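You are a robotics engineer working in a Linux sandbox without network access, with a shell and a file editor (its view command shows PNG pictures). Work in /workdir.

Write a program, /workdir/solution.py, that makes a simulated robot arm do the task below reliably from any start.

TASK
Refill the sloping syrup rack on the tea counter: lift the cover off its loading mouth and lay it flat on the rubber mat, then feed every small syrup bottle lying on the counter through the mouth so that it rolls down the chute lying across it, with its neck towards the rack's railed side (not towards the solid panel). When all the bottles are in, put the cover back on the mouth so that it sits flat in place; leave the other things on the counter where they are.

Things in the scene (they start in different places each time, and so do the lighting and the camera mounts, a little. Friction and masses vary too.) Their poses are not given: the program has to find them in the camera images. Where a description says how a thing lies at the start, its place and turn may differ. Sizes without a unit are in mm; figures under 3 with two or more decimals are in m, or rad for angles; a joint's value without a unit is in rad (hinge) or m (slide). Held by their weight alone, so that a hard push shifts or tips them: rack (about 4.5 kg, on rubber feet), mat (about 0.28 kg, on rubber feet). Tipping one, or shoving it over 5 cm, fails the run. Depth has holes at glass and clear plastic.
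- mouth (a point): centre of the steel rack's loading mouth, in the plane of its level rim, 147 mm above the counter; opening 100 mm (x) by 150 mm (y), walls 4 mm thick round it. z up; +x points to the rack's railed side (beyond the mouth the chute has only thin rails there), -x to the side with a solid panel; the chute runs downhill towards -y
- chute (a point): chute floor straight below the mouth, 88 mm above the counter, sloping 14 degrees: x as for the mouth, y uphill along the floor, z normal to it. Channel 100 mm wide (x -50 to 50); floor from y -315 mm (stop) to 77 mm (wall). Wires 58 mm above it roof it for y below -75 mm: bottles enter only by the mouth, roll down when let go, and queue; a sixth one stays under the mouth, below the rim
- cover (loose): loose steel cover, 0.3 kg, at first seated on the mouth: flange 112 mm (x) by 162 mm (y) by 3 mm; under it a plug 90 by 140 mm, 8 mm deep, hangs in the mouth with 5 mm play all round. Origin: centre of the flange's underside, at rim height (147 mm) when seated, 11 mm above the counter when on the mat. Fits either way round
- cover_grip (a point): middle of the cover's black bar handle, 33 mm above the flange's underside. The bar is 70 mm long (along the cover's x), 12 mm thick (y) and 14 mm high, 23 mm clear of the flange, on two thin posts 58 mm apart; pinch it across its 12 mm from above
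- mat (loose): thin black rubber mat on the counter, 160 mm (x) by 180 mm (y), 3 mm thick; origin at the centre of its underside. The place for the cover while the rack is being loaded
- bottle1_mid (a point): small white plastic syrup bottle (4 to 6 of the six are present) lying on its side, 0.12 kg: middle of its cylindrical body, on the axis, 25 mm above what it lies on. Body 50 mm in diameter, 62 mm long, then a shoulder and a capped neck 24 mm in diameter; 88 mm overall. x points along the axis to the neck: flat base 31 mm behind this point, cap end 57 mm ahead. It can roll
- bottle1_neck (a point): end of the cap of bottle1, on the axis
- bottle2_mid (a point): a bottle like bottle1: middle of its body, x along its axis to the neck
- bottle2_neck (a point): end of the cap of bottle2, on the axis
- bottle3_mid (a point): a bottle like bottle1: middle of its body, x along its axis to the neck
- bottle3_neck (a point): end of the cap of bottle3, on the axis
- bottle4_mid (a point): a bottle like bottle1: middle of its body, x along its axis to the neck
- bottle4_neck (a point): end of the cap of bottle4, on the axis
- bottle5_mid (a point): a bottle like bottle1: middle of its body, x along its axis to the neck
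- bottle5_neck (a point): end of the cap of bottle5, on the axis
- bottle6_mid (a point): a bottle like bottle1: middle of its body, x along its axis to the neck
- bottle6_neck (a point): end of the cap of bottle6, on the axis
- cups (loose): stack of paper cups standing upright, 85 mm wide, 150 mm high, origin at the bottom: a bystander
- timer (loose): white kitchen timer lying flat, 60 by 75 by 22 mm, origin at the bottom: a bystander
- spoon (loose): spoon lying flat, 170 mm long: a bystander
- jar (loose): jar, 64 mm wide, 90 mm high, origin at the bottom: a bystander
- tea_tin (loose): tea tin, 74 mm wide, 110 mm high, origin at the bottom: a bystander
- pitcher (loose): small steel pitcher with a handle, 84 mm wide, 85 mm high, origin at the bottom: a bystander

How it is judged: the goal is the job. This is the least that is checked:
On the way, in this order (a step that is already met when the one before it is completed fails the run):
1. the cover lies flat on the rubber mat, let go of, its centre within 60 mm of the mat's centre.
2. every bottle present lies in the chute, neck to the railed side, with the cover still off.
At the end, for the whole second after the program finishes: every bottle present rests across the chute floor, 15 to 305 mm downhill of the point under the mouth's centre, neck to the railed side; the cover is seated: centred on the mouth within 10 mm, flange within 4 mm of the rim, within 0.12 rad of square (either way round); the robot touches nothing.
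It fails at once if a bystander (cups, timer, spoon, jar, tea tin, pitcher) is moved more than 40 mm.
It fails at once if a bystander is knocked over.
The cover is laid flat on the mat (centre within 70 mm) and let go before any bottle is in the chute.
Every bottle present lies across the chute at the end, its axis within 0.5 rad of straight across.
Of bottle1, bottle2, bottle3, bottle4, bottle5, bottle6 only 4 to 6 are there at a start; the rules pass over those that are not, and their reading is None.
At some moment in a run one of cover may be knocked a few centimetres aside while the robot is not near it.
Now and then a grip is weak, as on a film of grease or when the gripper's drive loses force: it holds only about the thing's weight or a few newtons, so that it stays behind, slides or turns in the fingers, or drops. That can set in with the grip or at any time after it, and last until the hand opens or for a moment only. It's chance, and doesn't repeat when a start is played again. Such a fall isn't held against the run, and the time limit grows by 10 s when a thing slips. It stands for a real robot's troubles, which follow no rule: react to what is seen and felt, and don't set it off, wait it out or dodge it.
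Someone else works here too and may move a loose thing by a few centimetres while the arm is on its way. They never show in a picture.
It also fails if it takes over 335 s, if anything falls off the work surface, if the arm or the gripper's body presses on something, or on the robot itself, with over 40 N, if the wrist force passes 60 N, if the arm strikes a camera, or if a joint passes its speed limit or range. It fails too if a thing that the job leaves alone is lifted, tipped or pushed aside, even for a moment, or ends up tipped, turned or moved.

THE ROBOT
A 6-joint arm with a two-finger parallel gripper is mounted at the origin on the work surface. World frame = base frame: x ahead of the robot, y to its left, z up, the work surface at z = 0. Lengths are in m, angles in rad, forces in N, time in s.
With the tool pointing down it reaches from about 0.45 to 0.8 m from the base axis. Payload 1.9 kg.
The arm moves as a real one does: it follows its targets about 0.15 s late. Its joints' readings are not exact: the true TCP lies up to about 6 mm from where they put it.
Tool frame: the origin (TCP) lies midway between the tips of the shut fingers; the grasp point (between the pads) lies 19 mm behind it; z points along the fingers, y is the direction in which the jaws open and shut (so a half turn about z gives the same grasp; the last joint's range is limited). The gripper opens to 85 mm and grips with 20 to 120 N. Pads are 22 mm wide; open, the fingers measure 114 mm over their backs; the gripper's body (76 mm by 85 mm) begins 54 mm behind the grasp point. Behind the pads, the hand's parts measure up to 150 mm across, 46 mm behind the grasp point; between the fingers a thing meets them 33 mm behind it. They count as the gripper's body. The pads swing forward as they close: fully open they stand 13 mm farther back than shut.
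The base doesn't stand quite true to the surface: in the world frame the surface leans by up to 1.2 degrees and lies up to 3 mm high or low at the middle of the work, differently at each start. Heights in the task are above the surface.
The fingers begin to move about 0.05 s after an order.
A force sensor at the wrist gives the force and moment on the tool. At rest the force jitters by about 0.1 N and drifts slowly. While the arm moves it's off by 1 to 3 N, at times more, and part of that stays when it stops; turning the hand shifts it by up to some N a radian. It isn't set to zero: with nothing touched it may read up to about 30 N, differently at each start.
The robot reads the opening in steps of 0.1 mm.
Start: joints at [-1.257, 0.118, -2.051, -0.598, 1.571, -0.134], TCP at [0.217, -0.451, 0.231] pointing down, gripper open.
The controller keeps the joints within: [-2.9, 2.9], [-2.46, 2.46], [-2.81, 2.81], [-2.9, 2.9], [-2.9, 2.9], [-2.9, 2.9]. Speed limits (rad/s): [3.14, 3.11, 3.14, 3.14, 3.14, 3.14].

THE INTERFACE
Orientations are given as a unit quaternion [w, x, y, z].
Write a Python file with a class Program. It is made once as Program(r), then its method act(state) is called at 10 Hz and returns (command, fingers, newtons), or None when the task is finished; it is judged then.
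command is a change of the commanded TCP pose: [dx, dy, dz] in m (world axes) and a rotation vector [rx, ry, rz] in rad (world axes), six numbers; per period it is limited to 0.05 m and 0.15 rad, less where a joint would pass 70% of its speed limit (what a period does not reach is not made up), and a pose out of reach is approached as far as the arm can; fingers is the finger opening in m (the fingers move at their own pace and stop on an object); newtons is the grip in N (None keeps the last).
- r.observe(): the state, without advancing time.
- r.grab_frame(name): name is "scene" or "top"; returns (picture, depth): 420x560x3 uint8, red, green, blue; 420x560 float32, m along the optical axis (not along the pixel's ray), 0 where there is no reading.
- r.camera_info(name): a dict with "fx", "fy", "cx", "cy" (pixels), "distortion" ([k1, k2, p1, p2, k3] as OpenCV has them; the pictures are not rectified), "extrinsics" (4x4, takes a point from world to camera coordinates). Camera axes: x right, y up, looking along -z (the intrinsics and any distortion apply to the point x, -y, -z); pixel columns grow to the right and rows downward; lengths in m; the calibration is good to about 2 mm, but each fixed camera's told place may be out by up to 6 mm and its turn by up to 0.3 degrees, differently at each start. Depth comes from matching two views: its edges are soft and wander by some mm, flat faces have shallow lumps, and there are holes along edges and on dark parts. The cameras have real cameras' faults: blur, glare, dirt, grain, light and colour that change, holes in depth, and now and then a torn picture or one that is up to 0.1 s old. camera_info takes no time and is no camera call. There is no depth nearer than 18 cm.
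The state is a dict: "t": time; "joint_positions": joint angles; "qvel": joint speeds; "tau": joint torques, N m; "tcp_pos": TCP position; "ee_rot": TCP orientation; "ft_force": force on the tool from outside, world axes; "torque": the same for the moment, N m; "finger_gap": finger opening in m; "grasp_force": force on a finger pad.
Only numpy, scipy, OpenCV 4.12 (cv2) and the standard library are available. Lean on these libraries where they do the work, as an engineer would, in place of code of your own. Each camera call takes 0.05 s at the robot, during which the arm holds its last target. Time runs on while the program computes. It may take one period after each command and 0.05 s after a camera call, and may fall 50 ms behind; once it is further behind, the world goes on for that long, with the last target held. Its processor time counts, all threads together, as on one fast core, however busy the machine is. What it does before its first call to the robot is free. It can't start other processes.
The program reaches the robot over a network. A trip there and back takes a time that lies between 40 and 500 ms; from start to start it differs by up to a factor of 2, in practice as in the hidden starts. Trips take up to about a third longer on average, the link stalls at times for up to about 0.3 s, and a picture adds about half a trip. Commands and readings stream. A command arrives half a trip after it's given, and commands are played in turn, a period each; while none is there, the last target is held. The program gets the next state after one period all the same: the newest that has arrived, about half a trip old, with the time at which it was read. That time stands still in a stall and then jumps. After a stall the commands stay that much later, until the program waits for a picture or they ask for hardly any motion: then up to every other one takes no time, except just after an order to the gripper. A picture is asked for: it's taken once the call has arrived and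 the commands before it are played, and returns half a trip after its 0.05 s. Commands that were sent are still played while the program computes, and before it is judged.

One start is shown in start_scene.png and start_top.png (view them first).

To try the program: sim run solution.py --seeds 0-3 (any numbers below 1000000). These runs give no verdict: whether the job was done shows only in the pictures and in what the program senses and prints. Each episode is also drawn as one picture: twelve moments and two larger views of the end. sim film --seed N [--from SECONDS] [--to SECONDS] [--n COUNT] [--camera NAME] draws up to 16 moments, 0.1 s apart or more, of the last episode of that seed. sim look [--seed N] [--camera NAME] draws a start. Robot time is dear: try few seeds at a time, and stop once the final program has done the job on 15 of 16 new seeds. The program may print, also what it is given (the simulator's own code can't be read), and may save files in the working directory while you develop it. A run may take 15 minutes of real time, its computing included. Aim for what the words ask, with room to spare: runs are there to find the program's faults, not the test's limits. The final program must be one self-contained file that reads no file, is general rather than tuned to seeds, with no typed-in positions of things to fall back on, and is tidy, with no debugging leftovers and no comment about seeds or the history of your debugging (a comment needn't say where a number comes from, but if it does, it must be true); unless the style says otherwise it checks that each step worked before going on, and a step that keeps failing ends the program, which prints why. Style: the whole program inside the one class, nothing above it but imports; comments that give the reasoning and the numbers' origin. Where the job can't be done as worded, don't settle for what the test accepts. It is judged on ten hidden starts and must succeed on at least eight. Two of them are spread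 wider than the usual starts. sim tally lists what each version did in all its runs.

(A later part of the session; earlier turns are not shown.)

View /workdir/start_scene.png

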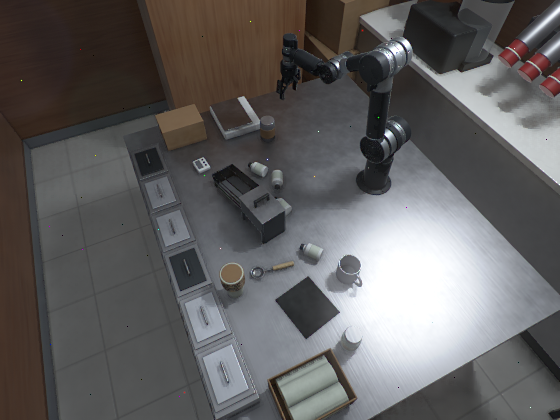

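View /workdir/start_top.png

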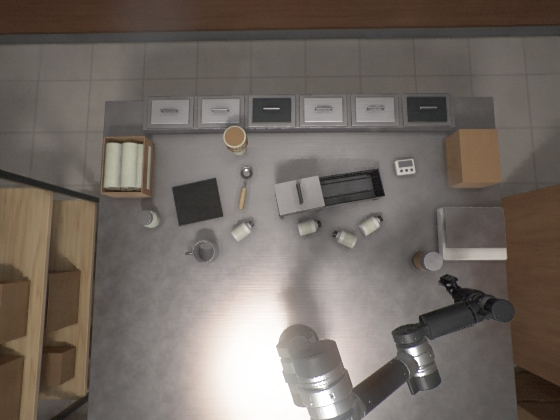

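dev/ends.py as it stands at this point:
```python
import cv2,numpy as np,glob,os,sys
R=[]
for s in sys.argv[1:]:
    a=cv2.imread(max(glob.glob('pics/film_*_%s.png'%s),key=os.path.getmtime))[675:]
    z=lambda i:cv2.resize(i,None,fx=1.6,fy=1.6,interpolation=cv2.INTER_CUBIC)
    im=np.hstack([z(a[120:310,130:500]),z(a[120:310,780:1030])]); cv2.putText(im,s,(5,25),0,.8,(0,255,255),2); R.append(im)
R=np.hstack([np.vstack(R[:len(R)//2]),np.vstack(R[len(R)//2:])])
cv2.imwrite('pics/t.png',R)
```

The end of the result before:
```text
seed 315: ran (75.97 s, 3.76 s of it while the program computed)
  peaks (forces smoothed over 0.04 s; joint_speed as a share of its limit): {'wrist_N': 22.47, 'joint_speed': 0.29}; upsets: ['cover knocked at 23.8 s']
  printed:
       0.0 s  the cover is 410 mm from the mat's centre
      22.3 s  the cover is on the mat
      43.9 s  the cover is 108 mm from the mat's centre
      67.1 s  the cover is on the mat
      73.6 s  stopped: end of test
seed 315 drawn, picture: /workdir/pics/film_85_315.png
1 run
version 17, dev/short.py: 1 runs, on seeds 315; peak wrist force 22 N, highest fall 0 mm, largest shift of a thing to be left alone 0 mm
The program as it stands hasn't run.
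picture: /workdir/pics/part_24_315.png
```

```bash
cd /workdir && sed -n 34,215p solution.py; awk 'length>120{print FNR": "length}' solution.py; for f in $(grep -o "def [a-z_]*" solution.py | cut -c5-); do [ $(grep -c "\b$f\b" solution.py) -lt 2 ] && echo unused $f; done; grep -n "open(\|DBG\|seed" solution.py
```

```bash
cd /workdir && sim run solution.py --seeds 400-403 | tee dev/w1.txt | grep -v "drawn\|in the chute, [1-5] on"; sim tally | tail -1; python3 dev/ends.py 400 401 402 403
```

View /workdir/pics/t.png

```text

    def __init__(self, r):
        self.r = r
        cv2.setNumThreads(1)
        x, y = np.mgrid[0.05:0.95:self.CELL, -0.75:0.75:self.CELL]
        self.cells = np.dstack([x, y, np.zeros_like(x)])
        self.reachable = abs(np.hypot(x, y) - 0.58) < 0.29
        self.cams = {name: self.make_camera(name) for name in ("top", "scene")}
        self.opening, self.grip = 0.05, 20
        self.seated_z, self.doubted = None, []
        self.steps = self.run()

    def act(self, state):
        self.state = state
        try:
            return next(self.steps, None)
        except RuntimeError as reason:
            self.say(f"stopped: {reason}")
            return None

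    def say(self, text):
        print(f"{self.state['t']:6.1f} s  {text}")

    # ------------------------------------------------------------------ the job

    def run(self):
        views = self.grab(3)
        self.level_cameras(views)
        self.target = self.park = self.hand()  # the start pose hides nothing from either camera
        self.map_scene(views)
        yield from self.cover_to_mat(views)
        mouth = yield from self.feel_mouth()
        views = yield from self.survey(3)
        yaws = self.rack[3] + np.array([-0.01, 0, 0.01])
        self.rack = self.search(self.open_rack_outline, 0.22, self.rack[:3], yaws, 0.008, views)[0]
        self.shift_arm_frame(mouth - self.place(self.rack, [0, 0, self.RIM]))
        # A cover that has been knocked off the mat is put back if there is time: that takes about 32 s,
        # six bottles 180 s and the cover's return 30 s, of the 335 s allowed.
        if self.state["t"] < 70 and (yield from self.cover_to_mat(views)):
            views = yield from self.survey()
        views = yield from self.load_bottles(views)
        yield from self.replace_cover(views)
        self.say("done: the cover is seated")

    def cover_to_mat(self, views):
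        """See to it that the cover lies on the mat. True if it had to be moved for that."""
        for attempt in range(6):
            cover, views = yield from self.locate_cover(views)
            if self.seated_z is None:  # how high a seated cover looks to these cameras; they are out by up to 4 mm
                self.seated_z = self.rack[2] + self.RIM + np.clip(cover[2] - self.rack[2] - self.RIM, -0.001, 0.004)
            else:
                self.follow_mat(views)
            if self.lies_on_mat(cover):
                return attempt > 0
            self.say(f"the cover is {1000 * np.linalg.norm(cover[:2] - self.mat[:2]):.0f} mm from the mat's centre")
            held = yield from self.take_cover(cover, views)
            if held is not None and (yield from self.lay_cover(held)):
                self.say("the cover is on the mat")
                return True
            views = yield from self.survey()
        raise RuntimeError("the cover could not be laid on the mat")

    def load_bottles(self, views):
        total, fed, failures, other_side = 4, 0, 0, False
        while True:
            bottles, queued = self.find_bottles(views), self.count_queue(views)
            total = min(max(total, len(bottles) + fed), 6)  # the task has 4 to 6
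            self.say(f"{queued} in the chute, {len(bottles)} on the counter")
            if bottles:
                loaded = yield from self.load_one(bottles, views)
                fed, failures, other_side = fed + loaded, 0 if loaded else failures + 1, False
                if failures == 5:
                    raise RuntimeError("five tries in a row to load a bottle failed")
            elif queued >= total:
                return views
            elif other_side:
                raise RuntimeError(f"only {queued} of {total} bottles lie across the chute, and none is on the counter")
            else:
                other_side = True  # one that was dropped may have rolled under the parked arm
            views = yield from self.survey(2, other_side)

    def replace_cover(self, views):
        felt = False
        for _ in range(6):
            cover, views = yield from self.locate_cover(views)
            if self.is_seated(cover, felt):
                return
            held = yield from self.take_cover(cover, views)
            felt = held is not None and (yield from self.seat_cover(held))
            views = yield from self.survey(3)
        raise RuntimeError("the cover could not be seated on the mouth")

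    def locate_cover(self, views):
        """The cover's pose and the views that show it; if these don't, it looks again from both sides."""
        cover = self.find_cover(views)
        for other_side in (False, True):
            if cover is None:
                views = yield from self.survey(3, other_side)
                cover = self.find_cover(views)
        if cover is None:
            raise RuntimeError("the cover is not to be seen")
        return cover, views

    def survey(self, count=2, other_side=False):
        """Rise, park out of the cameras' way and look."""
        yield from self.rise()
        yield from self.go(self.park * [1, -1, 1, -1, 1, 1] if other_side else self.park, arc=True)
        return self.grab(count)

    # ------------------------------------------------------------------ the cover

    def lies_on_mat(self, cover):
        # 45 mm leaves room under the task's 60 mm for the error of both poses.
        return np.linalg.norm(cover[:2] - self.mat[:2]) < 0.045 and cover[2] < 0.02 and abs(cover[4:]).max() < 0.08

    def is_seated(self, cover, felt):
        """With its plug on the rim the cover is over 5 mm off centre and its middle 4 to 8 mm high.
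        That is near what the cameras can tell, so they get 2 mm more if it was `felt` to go in."""
        x, y, _ = self.relative(self.rack, cover[:3])
        turn, slack = self.wrap(2 * (cover[3] - self.rack[3])) / 2, 0.002 * felt
        return max(abs(x), abs(y)) < 0.006 + slack and cover[2] - self.seated_z < 0.0035 + slack and abs(turn) < 0.09

    def take_cover(self, cover, views):
        """Pinch the bar and lift. Returns the cover's pose in the hand, or None."""
        held = np.array([0, 0, 0.017 - self.BAR, 0, 0, 0])  # tips 17 mm past the bar, 13 mm off the flange
        grasp = self.hand_for(cover, held)
        if abs(self.wrap(grasp[3] - self.azimuth(grasp))) > np.pi / 2:
            grasp = self.hand_for(self.compose(cover, [0, 0, 0, np.pi, 0, 0]), held)
        self.opening, self.grip = 0.05, 20
        yield from self.approach(self.backed(grasp, 0.06))
        if not self.still_there(cover, (-0.06, -0.08), (0.06, 0.08, 0.02), views):
            self.say("the cover has moved")
            return None
        yield from self.go(self.backed(grasp, 0.022))  # open tips 1 mm above the bar
        if (yield from self.feel(grasp, 0.006)) is not None:
            self.say("the fingers met something at the cover")
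            return None
        # Close in stages and give way to any side force, so as not to shove the rack by the plug.
        across, rest = self.turn(grasp).apply([0, 1, 0]), self.force()
        for opening in (0.024, 0.018, 0.0):
            yield from self.fingers(opening)
            for _ in range(4):
                push = (self.force() - rest) @ across
                if abs(push) < 5:
                    break
                yield from self.go(self.target + np.r_[np.sign(push) * 0.002 * across, 0, 0, 0])
        self.grip = 60
        yield from self.wait(3)
        if self.holds_cover():
            lift = self.target + [0, 0, 0.02, 0, 0, 0]
            # A knock can leave it against the cups, which overhang their foot and would be tipped if it
            # rose there. So while it is still partly on the mat, it first goes back the way it came.
            if np.linalg.norm(cover[:3] - self.mat[:3]) < 0.14:
                lift[:2] += self.mat[:2] - cover[:2]
                lift[3] = self.either_way(self.mat[3])
            yield from self.move(lift, 0.05)
            yield from self.rise()
            if self.holds_cover():
                return held
        self.say("the cover is not in the fingers")
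        yield from self.fingers(0.05)
        return None

    def holds_cover(self):
        return 0.007 < self.state["finger_gap"] < 0.015

    def either_way(self, yaw):
        """`yaw` or half a turn from it, whichever the hand is nearer to: the cover fits both ways."""
        return self.target[3] + self.wrap(2 * (yaw - self.target[3])) / 2

    def lay_cover(self, held):
        """Set the held cover down on the mat. True if it is then seen to lie there."""
        def on_mat():
            return np.r_[self.mat[:2], self.ON_MAT, self.either_way(self.mat[3]), 0, 0]

        down = self.hand_for(on_mat(), held)
        yield from self.go(np.r_[down[:2], self.CARRY, down[3:]], 0.22)
        if self.holds_cover():
            self.follow_mat(self.grab(1))
            down = self.hand_for(on_mat(), held)
            # It may have slid in the pads by most of their depth, so the last 20 mm are felt.
            yield from self.go(self.backed(down, 0.02), 0.15)
869: 121
1075: 122
unused __init__
unused act
```

```text
seed 400: ran (284.03 s, 10.14 s of it while the program computed)
  peaks (forces smoothed over 0.04 s; joint_speed as a share of its limit): {'wrist_N': 18.27, 'joint_speed': 0.54}; upsets: ['cover knocked at 27.6 s']
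  printed:
       0.0 s  the cover is 295 mm from the mat's centre
      25.8 s  the cover is on the mat
      50.5 s  the cover is 58 mm from the mat's centre
      75.4 s  the cover is on the mat
     144.7 s  the bottle has moved
     235.1 s  5 in the chute, 0 on the counter
     279.6 s  done: the cover is seated
seed 401: ran (198.28 s, 8.19 s of it while the program computed)
  peaks (forces smoothed over 0.04 s; joint_speed as a share of its limit): {'wrist_N': 22.63, 'joint_speed': 0.69}; upsets: ['mat was moved 19 mm at 16.0 s']
  printed:
       0.0 s  the cover is 414 mm from the mat's centre
      21.5 s  the cover is on the mat
     172.3 s  5 in the chute, 0 on the counter
     194.9 s  done: the cover is seated
seed 402: ran (271.97 s, 12.32 s of it while the program computed)
  peaks (forces smoothed over 0.04 s; joint_speed as a share of its limit): {'wrist_N': 17.17, 'joint_speed': 0.5}; upsets: ['mat was moved 20 mm at 28.5 s']
  printed:
       0.0 s  the cover is 349 mm from the mat's centre
      13.8 s  the cover is not in the fingers
      16.9 s  the cover is 352 mm from the mat's centre
      36.7 s  the cover is on the mat
      56.2 s  0 in the chute, 6 on the counter
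      71.8 s  the bottle was dropped
     243.1 s  6 in the chute, 0 on the counter
     268.3 s  done: the cover is seated
seed 403: ran (261.92 s, 8.82 s of it while the program computed)
  peaks (forces smoothed over 0.04 s; joint_speed as a share of its limit): {'wrist_N': 20.68, 'joint_speed': 0.64}; upsets: ['mat was moved 28 mm at 17.0 s', 'cover knocked at 28.2 s']
  printed:
       0.0 s  the cover is 364 mm from the mat's centre
      26.4 s  the cover is on the mat
      52.3 s  the cover is 65 mm from the mat's centre
      79.2 s  the cover is on the mat
     229.4 s  5 in the chute, 0 on the counter
     257.5 s  done: the cover is seated
4 run
version 18, solution.py as it stands: 4 runs, on seeds 400-403; peak wrist force 23 N, highest fall 152 mm, largest shift of a thing to be left alone 2 mm
```

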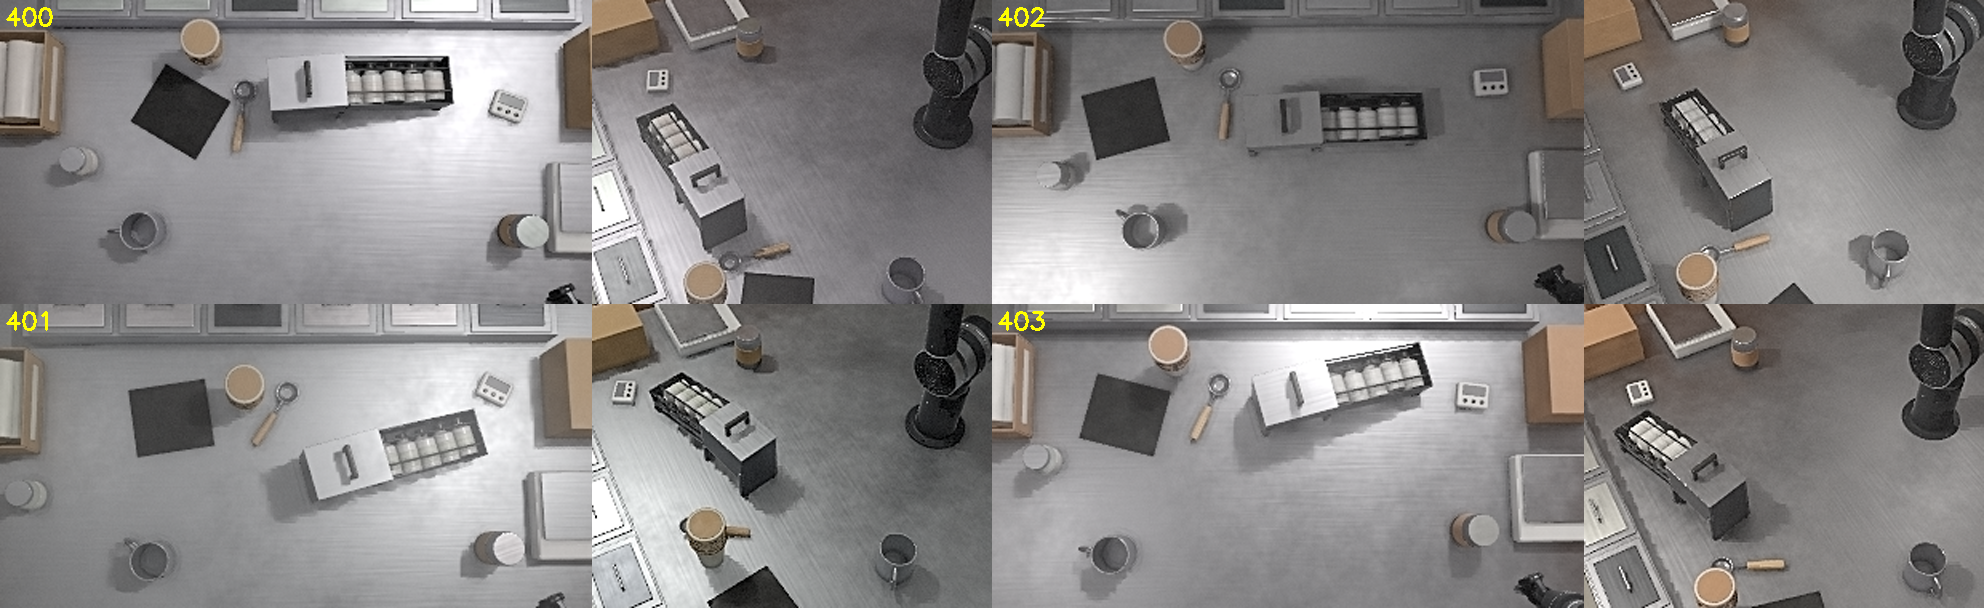

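```bash
cd /workdir && cat > dev/dif.py <<'E'
import cv2,numpy as np,subprocess,sys
R=[]
for spec in sys.argv[1:]:
    s,t0,t1=spec.split(':')
    f=subprocess.run(['sim','film','--seed',s,'--from',t0,'--to',t1,'--n','2','--camera','top'],capture_output=True,text=True).stdout.split()[-1]
    a=cv2.imread(f); p,q=a[90:330,90:560],a[90:330,690:1160]
    R.append(np.hstack([p,q,cv2.convertScaleAbs(cv2.absdiff(p,q),alpha=5)]))
cv2.imwrite('pics/t.png',np.vstack(R))
E
python3 dev/dif.py 400:0:283.5 401:0:198 402:0:271.5 403:0:261.5
```

View /workdir/pics/t.png

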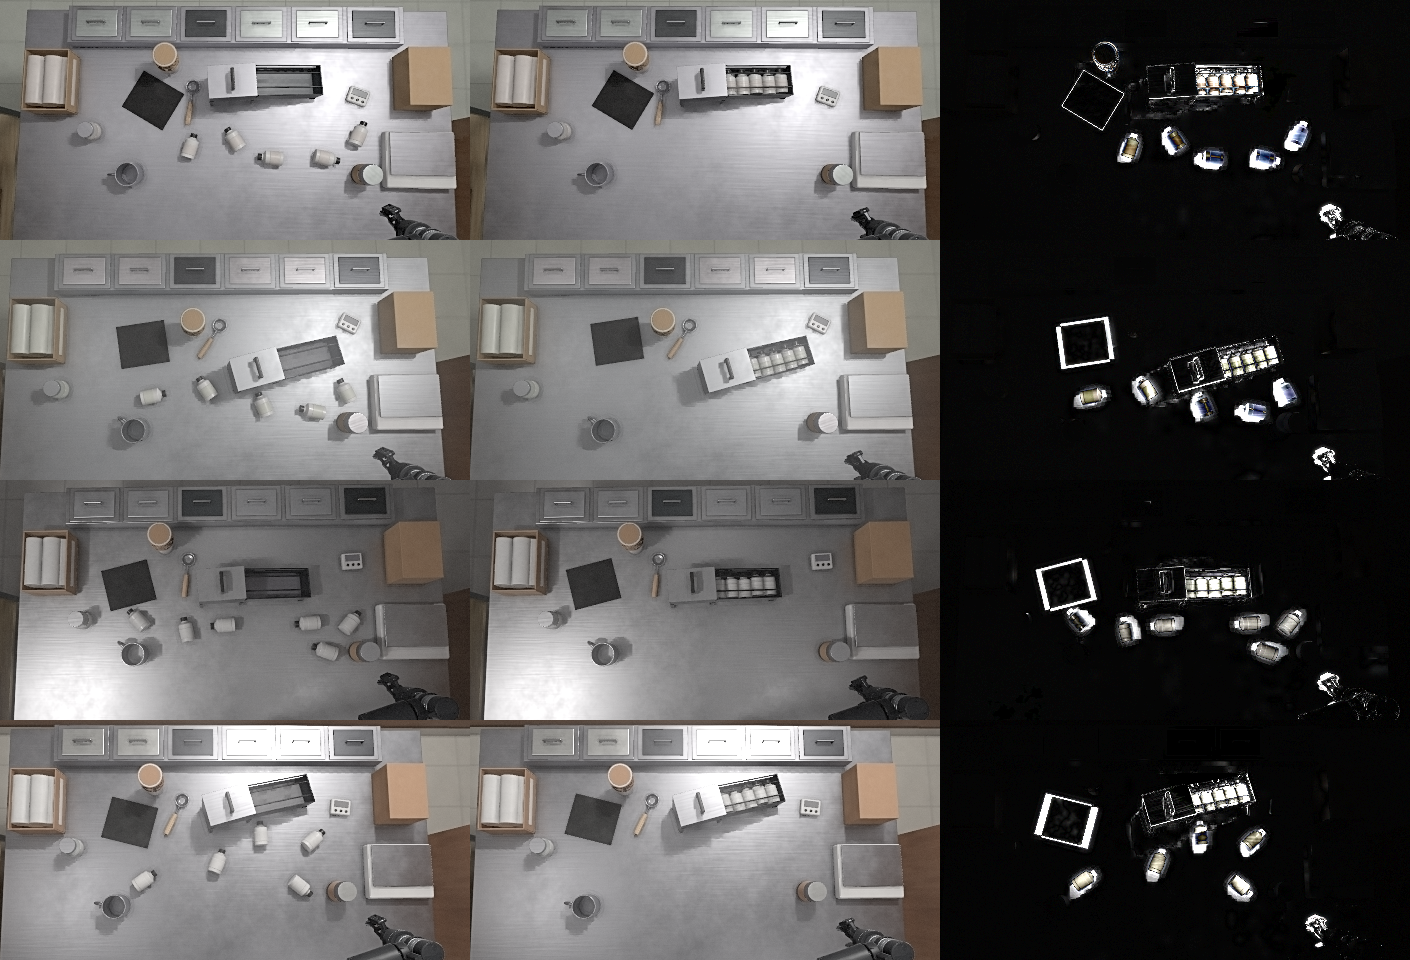

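```bash
cd /workdir && python3 dev/dif.py 400:0:27.3 400:27.3:51 400:51:82 400:82:283.5
```

View /workdir/pics/t.png

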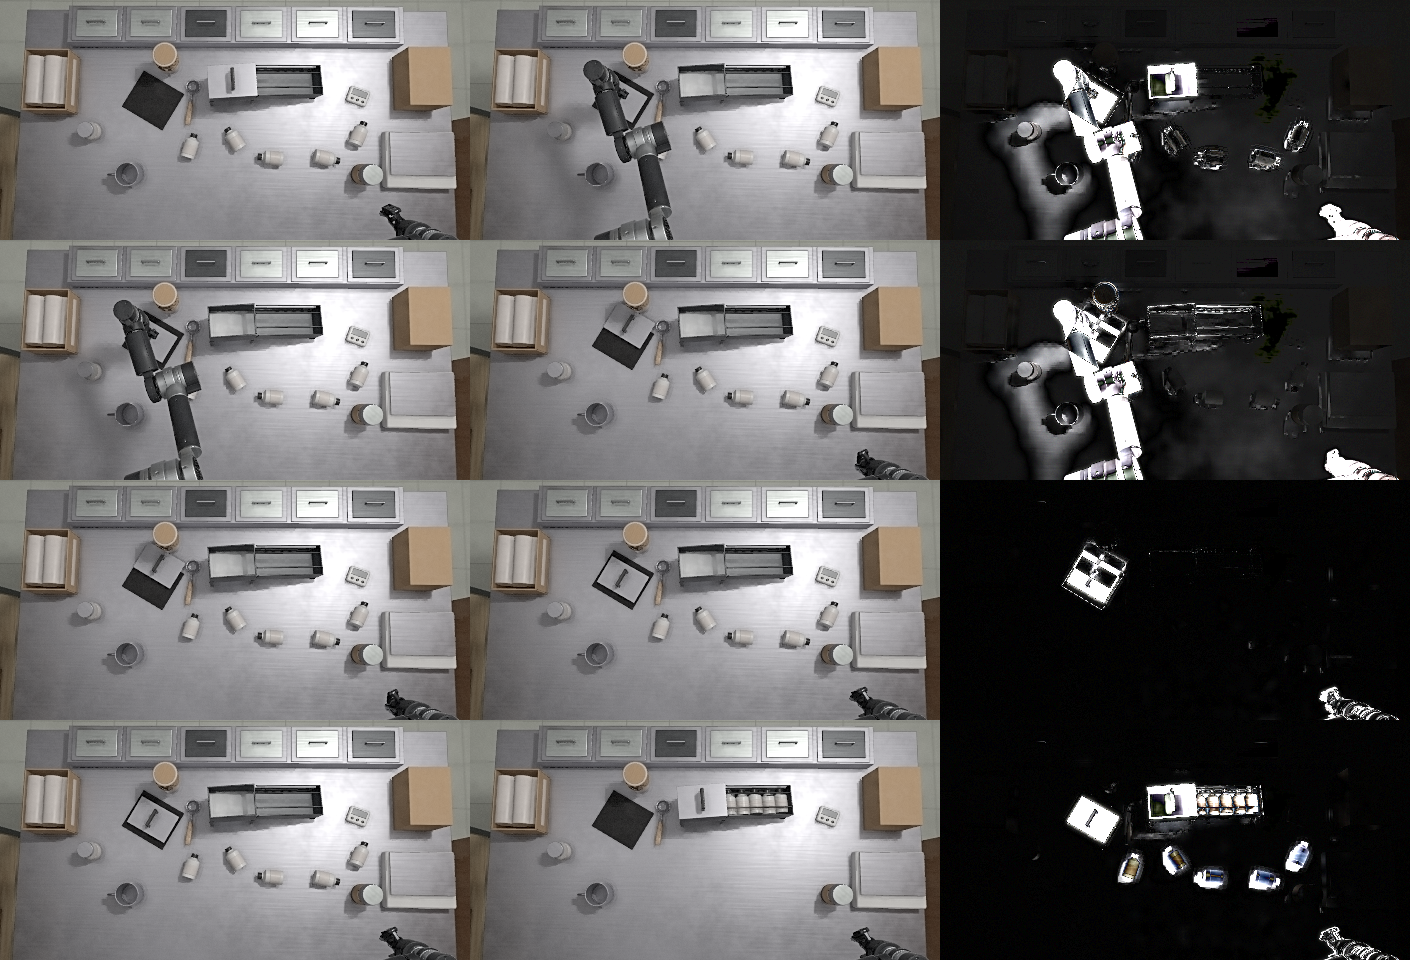

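```bash
cd /workdir && sim run solution.py --seeds 404-407 | tee dev/w2.txt | grep -v "drawn\|in the chute, [1-6] on"; sim tally | tail -1; python3 dev/ends.py 404 405 406 407
```

View /workdir/pics/t.png

```text
seed 404: ran (202.37 s, 8.77 s of it while the program computed)
  peaks (forces smoothed over 0.04 s; joint_speed as a share of its limit): {'wrist_N': 16.93, 'joint_speed': 0.6}; upsets: ['mat was moved 27 mm at 16.0 s', 'cover knocked at 37.6 s']
  printed:
       0.0 s  the cover is 238 mm from the mat's centre
      21.2 s  the cover is on the mat
     175.6 s  5 in the chute, 0 on the counter
     198.9 s  done: the cover is seated
seed 405: ran (310.61 s, 11.88 s of it while the program computed)
  peaks (forces smoothed over 0.04 s; joint_speed as a share of its limit): {'wrist_N': 14.85, 'joint_speed': 0.52}; upsets: ['cover knocked at 38.5 s']
  printed:
       0.0 s  the cover is 333 mm from the mat's centre
      22.2 s  the cover is on the mat
      45.0 s  the cover is 58 mm from the mat's centre
      67.2 s  the cover is on the mat
      79.7 s  the bottle has moved
     172.7 s  the bottle has moved
     261.7 s  6 in the chute, 0 on the counter
     276.4 s  the cover is not in the fingers
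     307.0 s  done: the cover is seated
seed 406: ran (249.17 s, 8.29 s of it while the program computed)
  peaks (forces smoothed over 0.04 s; joint_speed as a share of its limit): {'wrist_N': 21.7, 'joint_speed': 0.62}; upsets: ['cover knocked at 25.6 s']
  printed:
       0.0 s  the cover is 401 mm from the mat's centre
      17.1 s  the cover was dropped
      22.3 s  the cover is 407 mm from the mat's centre
      27.7 s  the cover has moved
      32.0 s  the cover is 397 mm from the mat's centre
      53.9 s  the cover is on the mat
     217.4 s  5 in the chute, 0 on the counter
     245.0 s  done: the cover is seated
seed 407: ran (288.24 s, 9.32 s of it while the program computed)
  peaks (forces smoothed over 0.04 s; joint_speed as a share of its limit): {'wrist_N': 23.07, 'joint_speed': 0.66}; upsets: ['cover knocked at 28.1 s']
  printed:
       0.0 s  the cover is 456 mm from the mat's centre
      26.3 s  the cover is on the mat
      51.7 s  the cover is 59 mm from the mat's centre
      77.9 s  the cover is on the mat
     255.8 s  6 in the chute, 0 on the counter
     283.8 s  done: the cover is seated
4 run
version 18, solution.py as it stands: 8 runs, on seeds 400-407; peak wrist force 23 N, highest fall 152 mm, largest shift of a thing to be left alone 2 mm
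```

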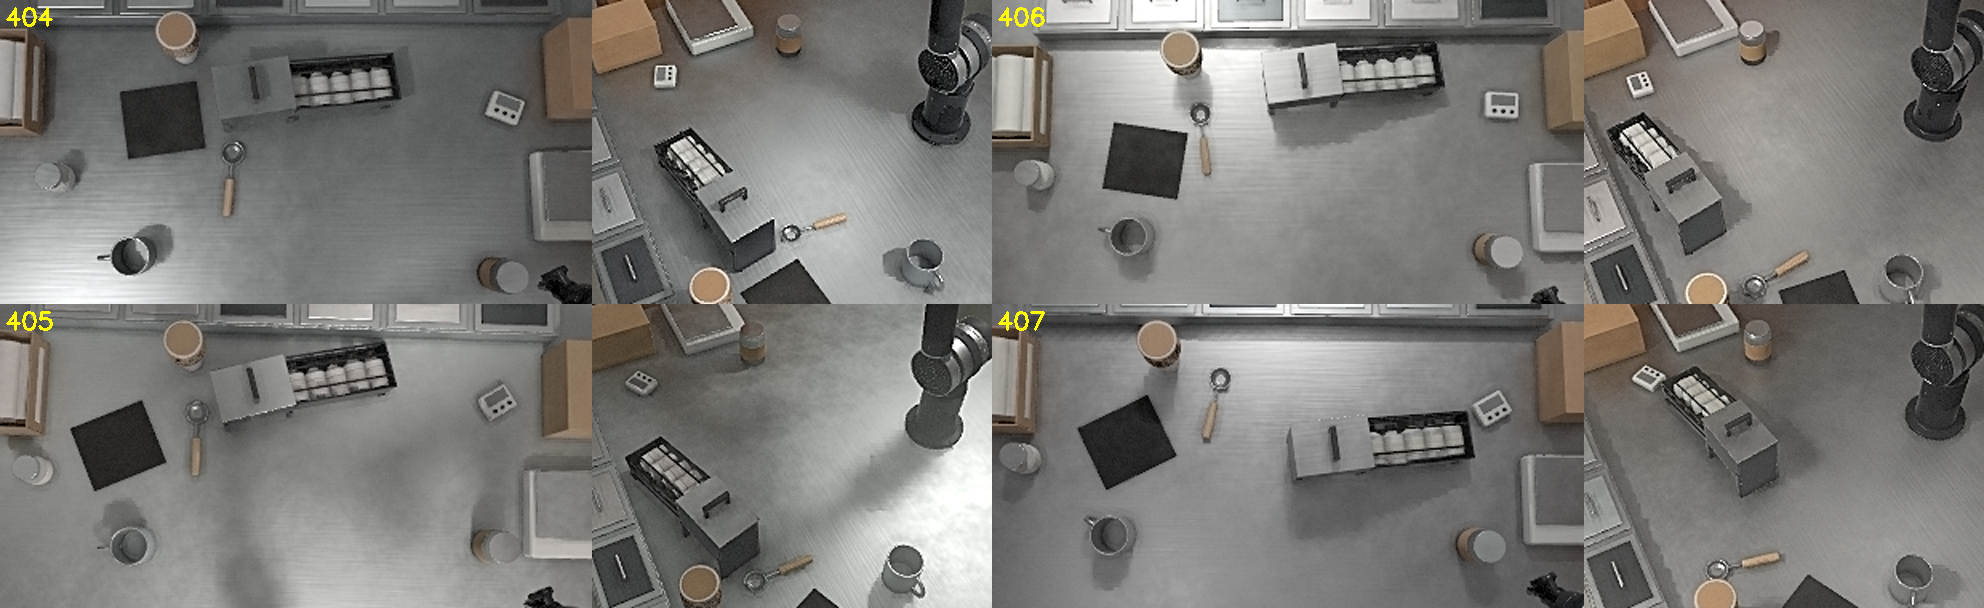

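```bash
cd /workdir && sim run solution.py --seeds 408-411 | tee dev/w3.txt | grep -v "drawn\|in the chute, [1-6] on"; sim tally | tail -1; python3 dev/ends.py 408 409 410 411
```

View /workdir/pics/t.png

```text
seed 408: ran (257.16 s, 11.07 s of it while the program computed)
  peaks (forces smoothed over 0.04 s; joint_speed as a share of its limit): {'wrist_N': 15.79, 'joint_speed': 0.58}; upsets: ['mat was moved 26 mm at 15.3 s', 'cover knocked at 36.8 s']
  printed:
       0.0 s  the cover is 535 mm from the mat's centre
      23.5 s  the cover is on the mat
      46.7 s  the cover is 70 mm from the mat's centre
      69.1 s  the cover is on the mat
     227.8 s  6 in the chute, 0 on the counter
     253.6 s  done: the cover is seated
seed 409: ran (214.62 s, 9.56 s of it while the program computed)
  peaks (forces smoothed over 0.04 s; joint_speed as a share of its limit): {'wrist_N': 22.16, 'joint_speed': 0.46}
  printed:
       0.0 s  the cover is 317 mm from the mat's centre
      23.4 s  the cover is on the mat
     185.0 s  5 in the chute, 0 on the counter
     210.9 s  done: the cover is seated
seed 410: ran (199.62 s, 7.52 s of it while the program computed)
  peaks (forces smoothed over 0.04 s; joint_speed as a share of its limit): {'wrist_N': 25.83, 'joint_speed': 0.55}; upsets: ['cover knocked at 33.5 s']
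  printed:
       0.0 s  the cover is 386 mm from the mat's centre
      21.7 s  the cover is on the mat
      42.5 s  the cover is 66 mm from the mat's centre
      65.2 s  the cover is on the mat
     172.4 s  4 in the chute, 0 on the counter
     196.1 s  done: the cover is seated
seed 411: ran (254.99 s, 8.7 s of it while the program computed)
  peaks (forces smoothed over 0.04 s; joint_speed as a share of its limit): {'wrist_N': 21.21, 'joint_speed': 0.57}; upsets: ['mat was moved 29 mm at 17.5 s', 'cover knocked at 33.4 s']
  printed:
       0.0 s  the cover is 211 mm from the mat's centre
      23.8 s  the cover is on the mat
      47.3 s  the cover is 84 mm from the mat's centre
      71.9 s  the cover is on the mat
     144.7 s  the fingers met something at the bottle
     206.1 s  4 in the chute, 0 on the counter
     220.3 s  the cover is not in the fingers
     250.9 s  done: the cover is seated
4 run
version 18, solution.py as it stands: 12 runs, on seeds 400-411; peak wrist force 26 N, highest fall 152 mm, largest shift of a thing to be left alone 16 mm
```

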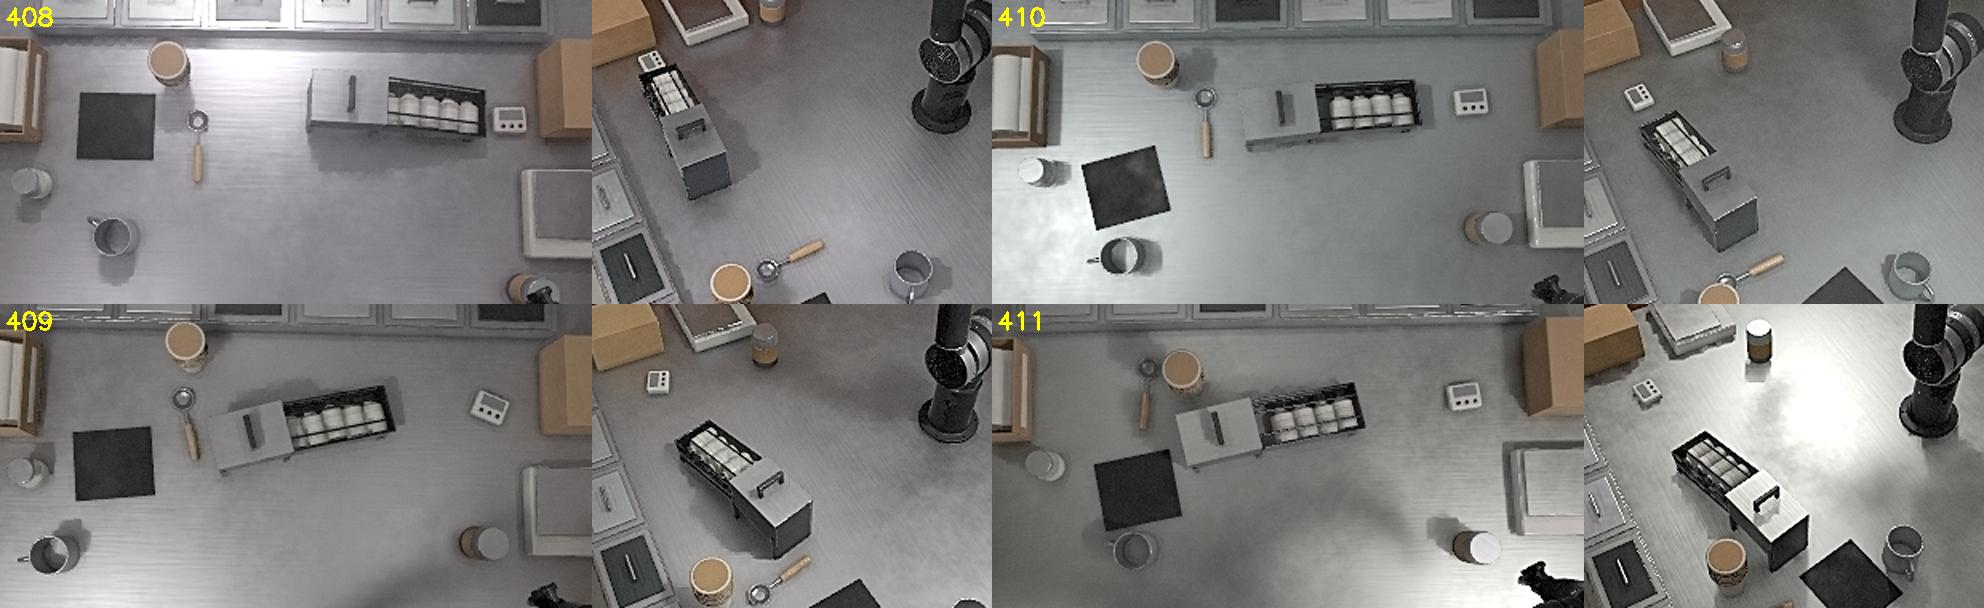

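```bash
cd /workdir && cat dev/w3.txt | sed -n '/seed 411: ran/,$p' | head -18; python3 dev/dif.py 408:0:257 409:0:214.3 410:0:199.3 411:0:254.5
```

View /workdir/pics/t.png

```text
seed 411: ran (254.99 s, 8.7 s of it while the program computed)
  peaks (forces smoothed over 0.04 s; joint_speed as a share of its limit): {'wrist_N': 21.21, 'joint_speed': 0.57}; upsets: ['mat was moved 29 mm at 17.5 s', 'cover knocked at 33.4 s']
  printed:
       0.0 s  the cover is 211 mm from the mat's centre
      23.8 s  the cover is on the mat
      47.3 s  the cover is 84 mm from the mat's centre
      71.9 s  the cover is on the mat
      76.8 s  0 in the chute, 4 on the counter
     106.8 s  1 in the chute, 3 on the counter
     133.9 s  2 in the chute, 2 on the counter
     144.7 s  the fingers met something at the bottle
     147.6 s  2 in the chute, 2 on the counter
     176.8 s  3 in the chute, 1 on the counter
     206.1 s  4 in the chute, 0 on the counter
     220.3 s  the cover is not in the fingers
     250.9 s  done: the cover is seated
seed 408 drawn, picture: /workdir/pics/film_97_408.png
seed 409 drawn, picture: /workdir/pics/film_97_409.png
```

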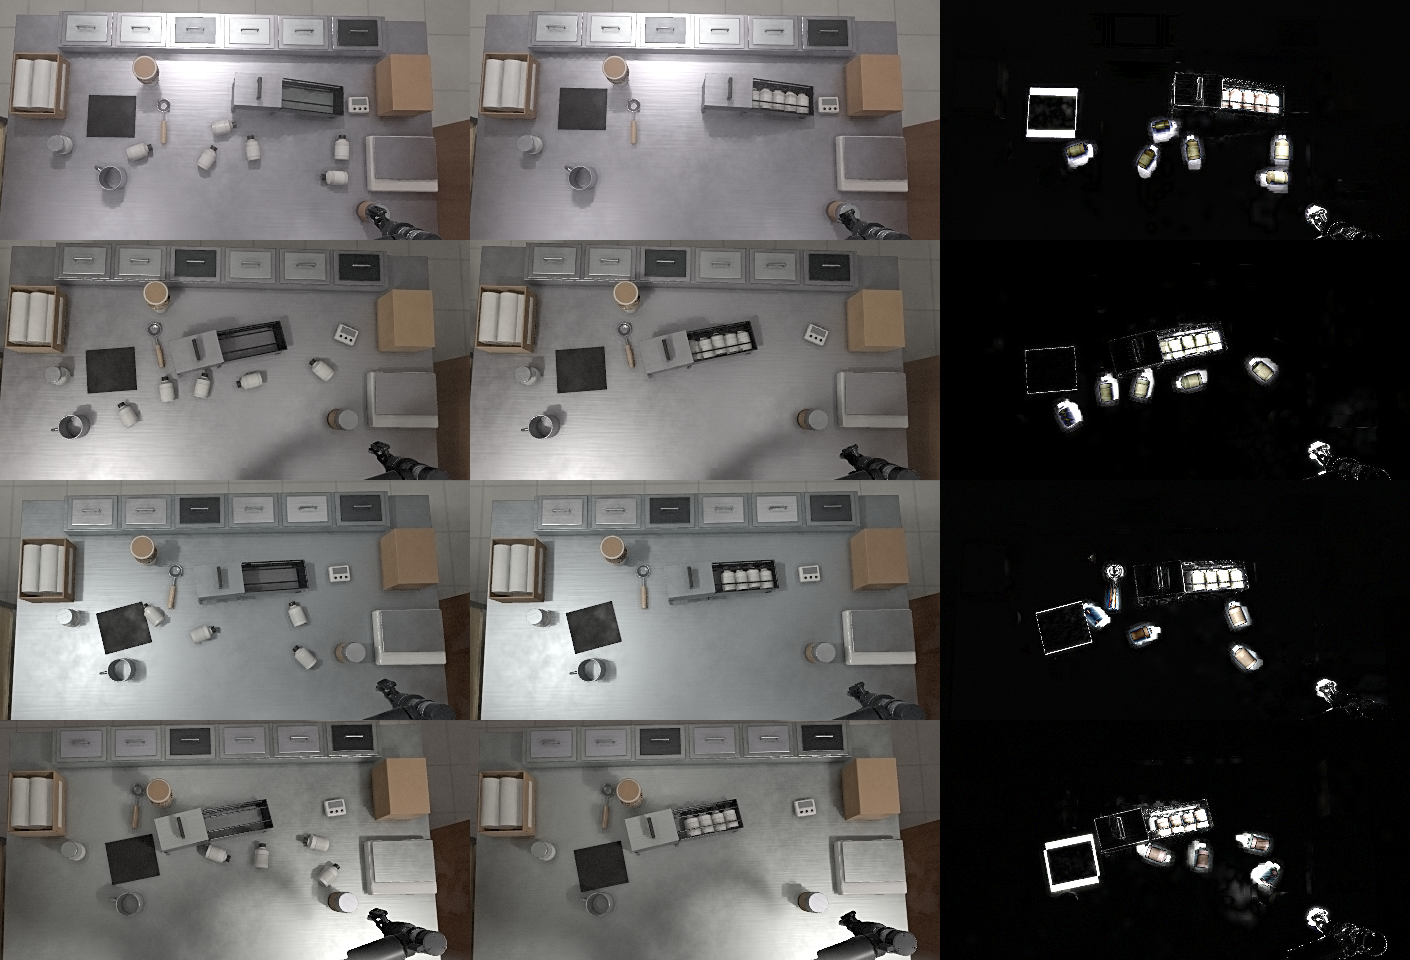

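```bash
cd /workdir && python3 dev/dif.py 410:0:33.2 410:33.2:43 410:43:72 410:72:199.3
```

View /workdir/pics/t.png

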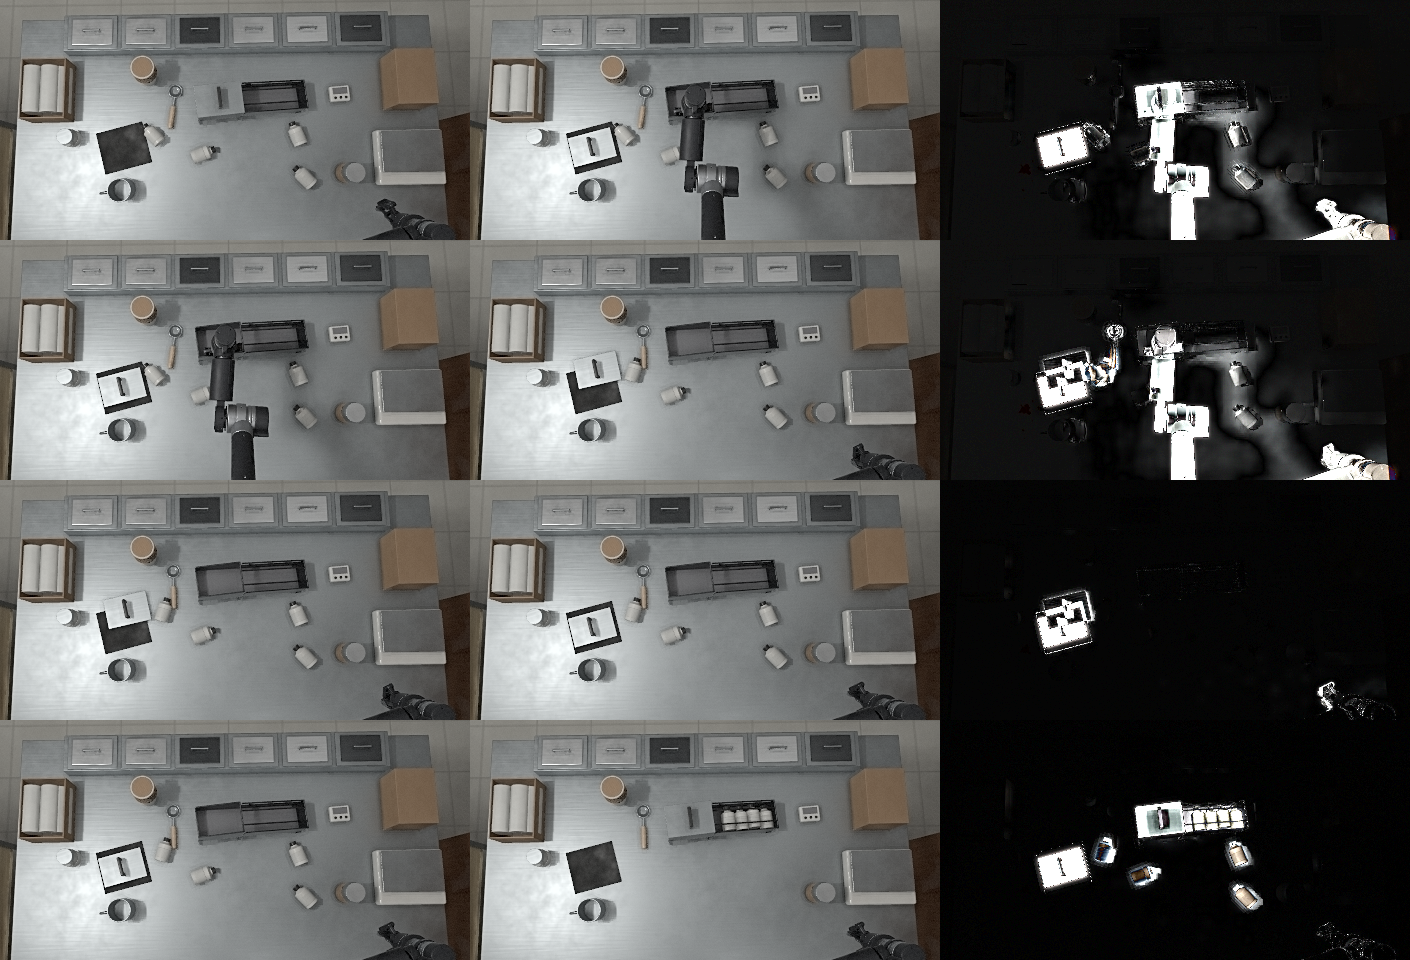

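```bash
cd /workdir && sim run solution.py --seeds 412-415 | tee dev/w4.txt | grep -v "drawn\|in the chute, [1-6] on"; sim tally | tail -1; python3 dev/dif.py $(awk '/: ran/{gsub(":","",$2); gsub("\\(","",$4); printf "%s:0:%.1f ", $2, $4-0.3}' dev/w4.txt); cp pics/t.png pics/d.png; python3 dev/ends.py 412 413 414 415
```

View /workdir/pics/t.png

View /workdir/pics/d.png

```text
seed 412: ran (279.02 s, 11.52 s of it while the program computed)
  peaks (forces smoothed over 0.04 s; joint_speed as a share of its limit): {'wrist_N': 18.06, 'joint_speed': 0.52}; upsets: ['cover knocked at 27.6 s']
  printed:
       0.0 s  the cover is 292 mm from the mat's centre
      25.9 s  the cover is on the mat
      51.0 s  the cover is 99 mm from the mat's centre
      76.8 s  the cover is on the mat
     248.6 s  6 in the chute, 0 on the counter
     274.8 s  done: the cover is seated
seed 413: ran (191.07 s, 8.2 s of it while the program computed)
  peaks (forces smoothed over 0.04 s; joint_speed as a share of its limit): {'wrist_N': 15.41, 'joint_speed': 0.54}; upsets: ['mat was moved 29 mm at 17.6 s']
  printed:
       0.0 s  the cover is 333 mm from the mat's centre
      24.0 s  the cover is on the mat
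     160.9 s  4 in the chute, 0 on the counter
     187.3 s  done: the cover is seated
seed 414: ran (206.93 s, 7.83 s of it while the program computed)
  peaks (forces smoothed over 0.04 s; joint_speed as a share of its limit): {'wrist_N': 26.66, 'joint_speed': 0.5}; upsets: ['cover knocked at 24.2 s']
  printed:
       0.0 s  the cover is 303 mm from the mat's centre
      22.8 s  the cover is on the mat
      45.2 s  the cover is 65 mm from the mat's centre
      67.7 s  the cover is on the mat
     179.2 s  4 in the chute, 0 on the counter
     203.2 s  done: the cover is seated
seed 415: ran (197.8 s, 8.29 s of it while the program computed)
  peaks (forces smoothed over 0.04 s; joint_speed as a share of its limit): {'wrist_N': 17.92, 'joint_speed': 0.54}; upsets: ['cover knocked at 37.5 s']
  printed:
       0.0 s  the cover is 341 mm from the mat's centre
      12.5 s  the cover is not in the fingers
      15.6 s  the cover is 349 mm from the mat's centre
      34.8 s  the cover is on the mat
      89.5 s  the bottle has moved
     169.7 s  4 in the chute, 0 on the counter
     194.4 s  done: the cover is seated
4 run
version 18, solution.py as it stands: 16 runs, on seeds 400-415; peak wrist force 27 N, highest fall 152 mm, largest shift of a thing to be left alone 16 mm
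```

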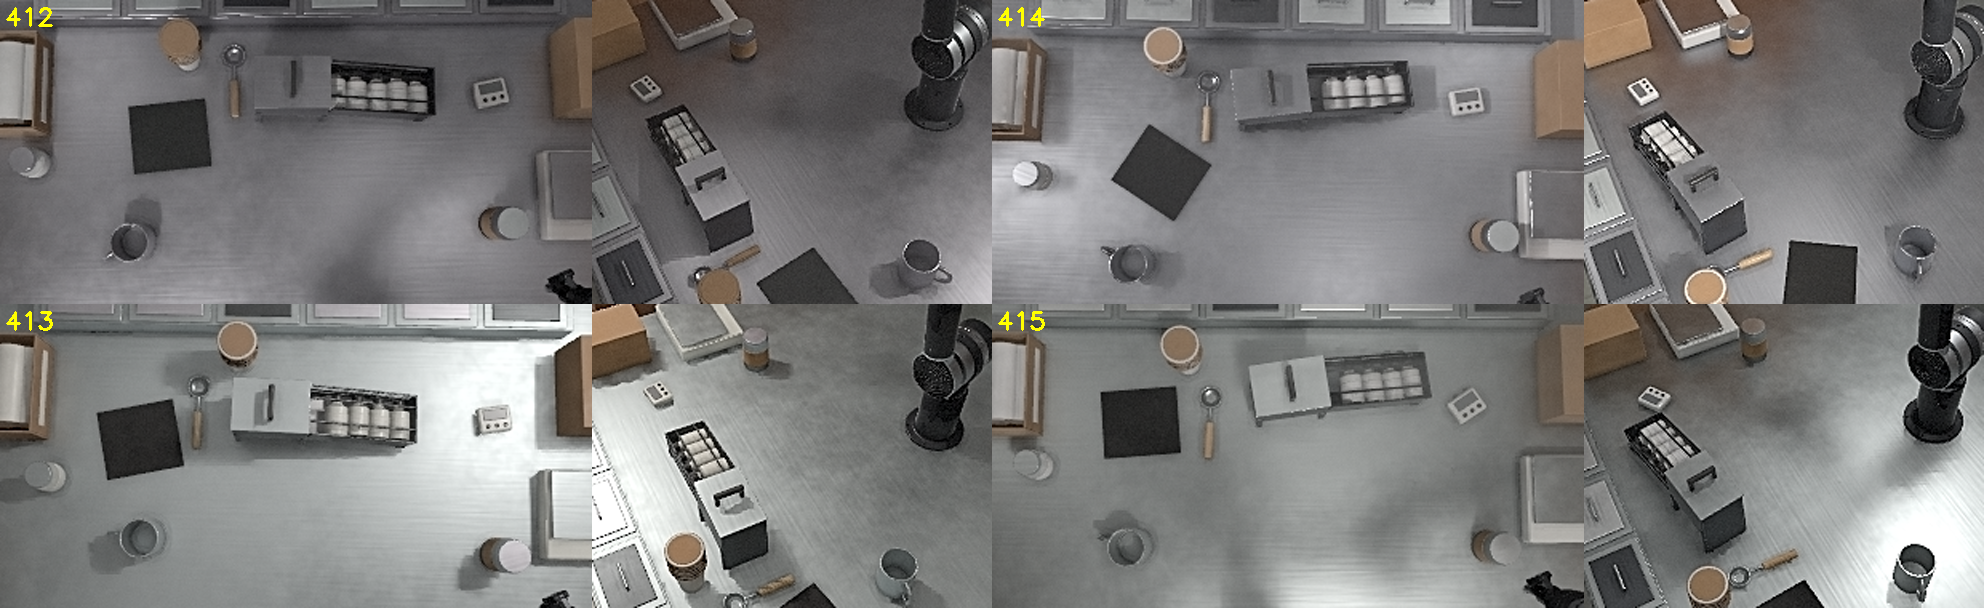

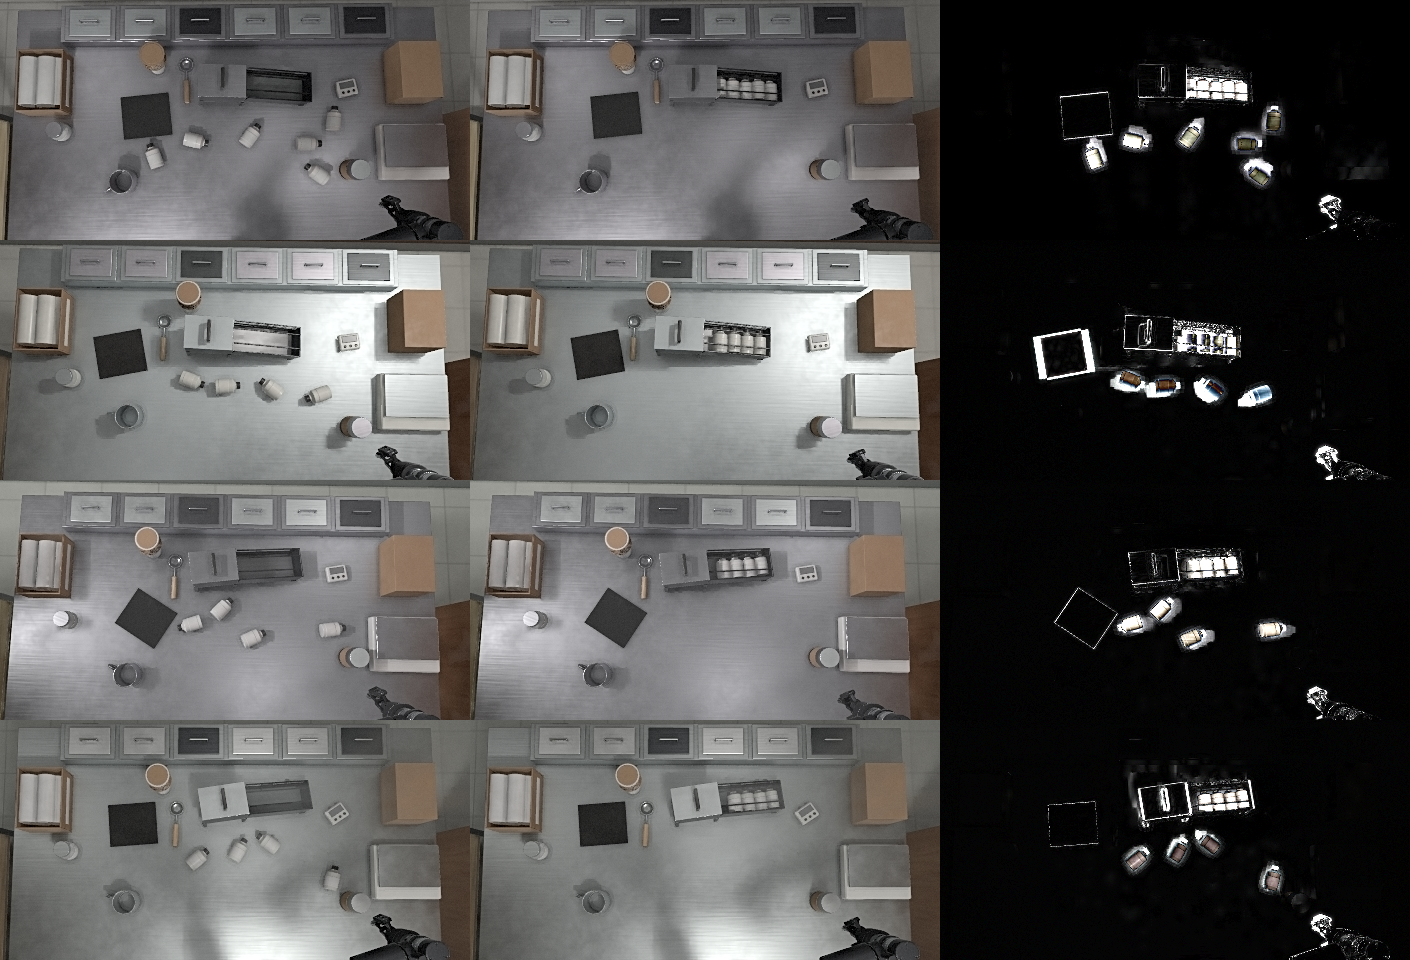

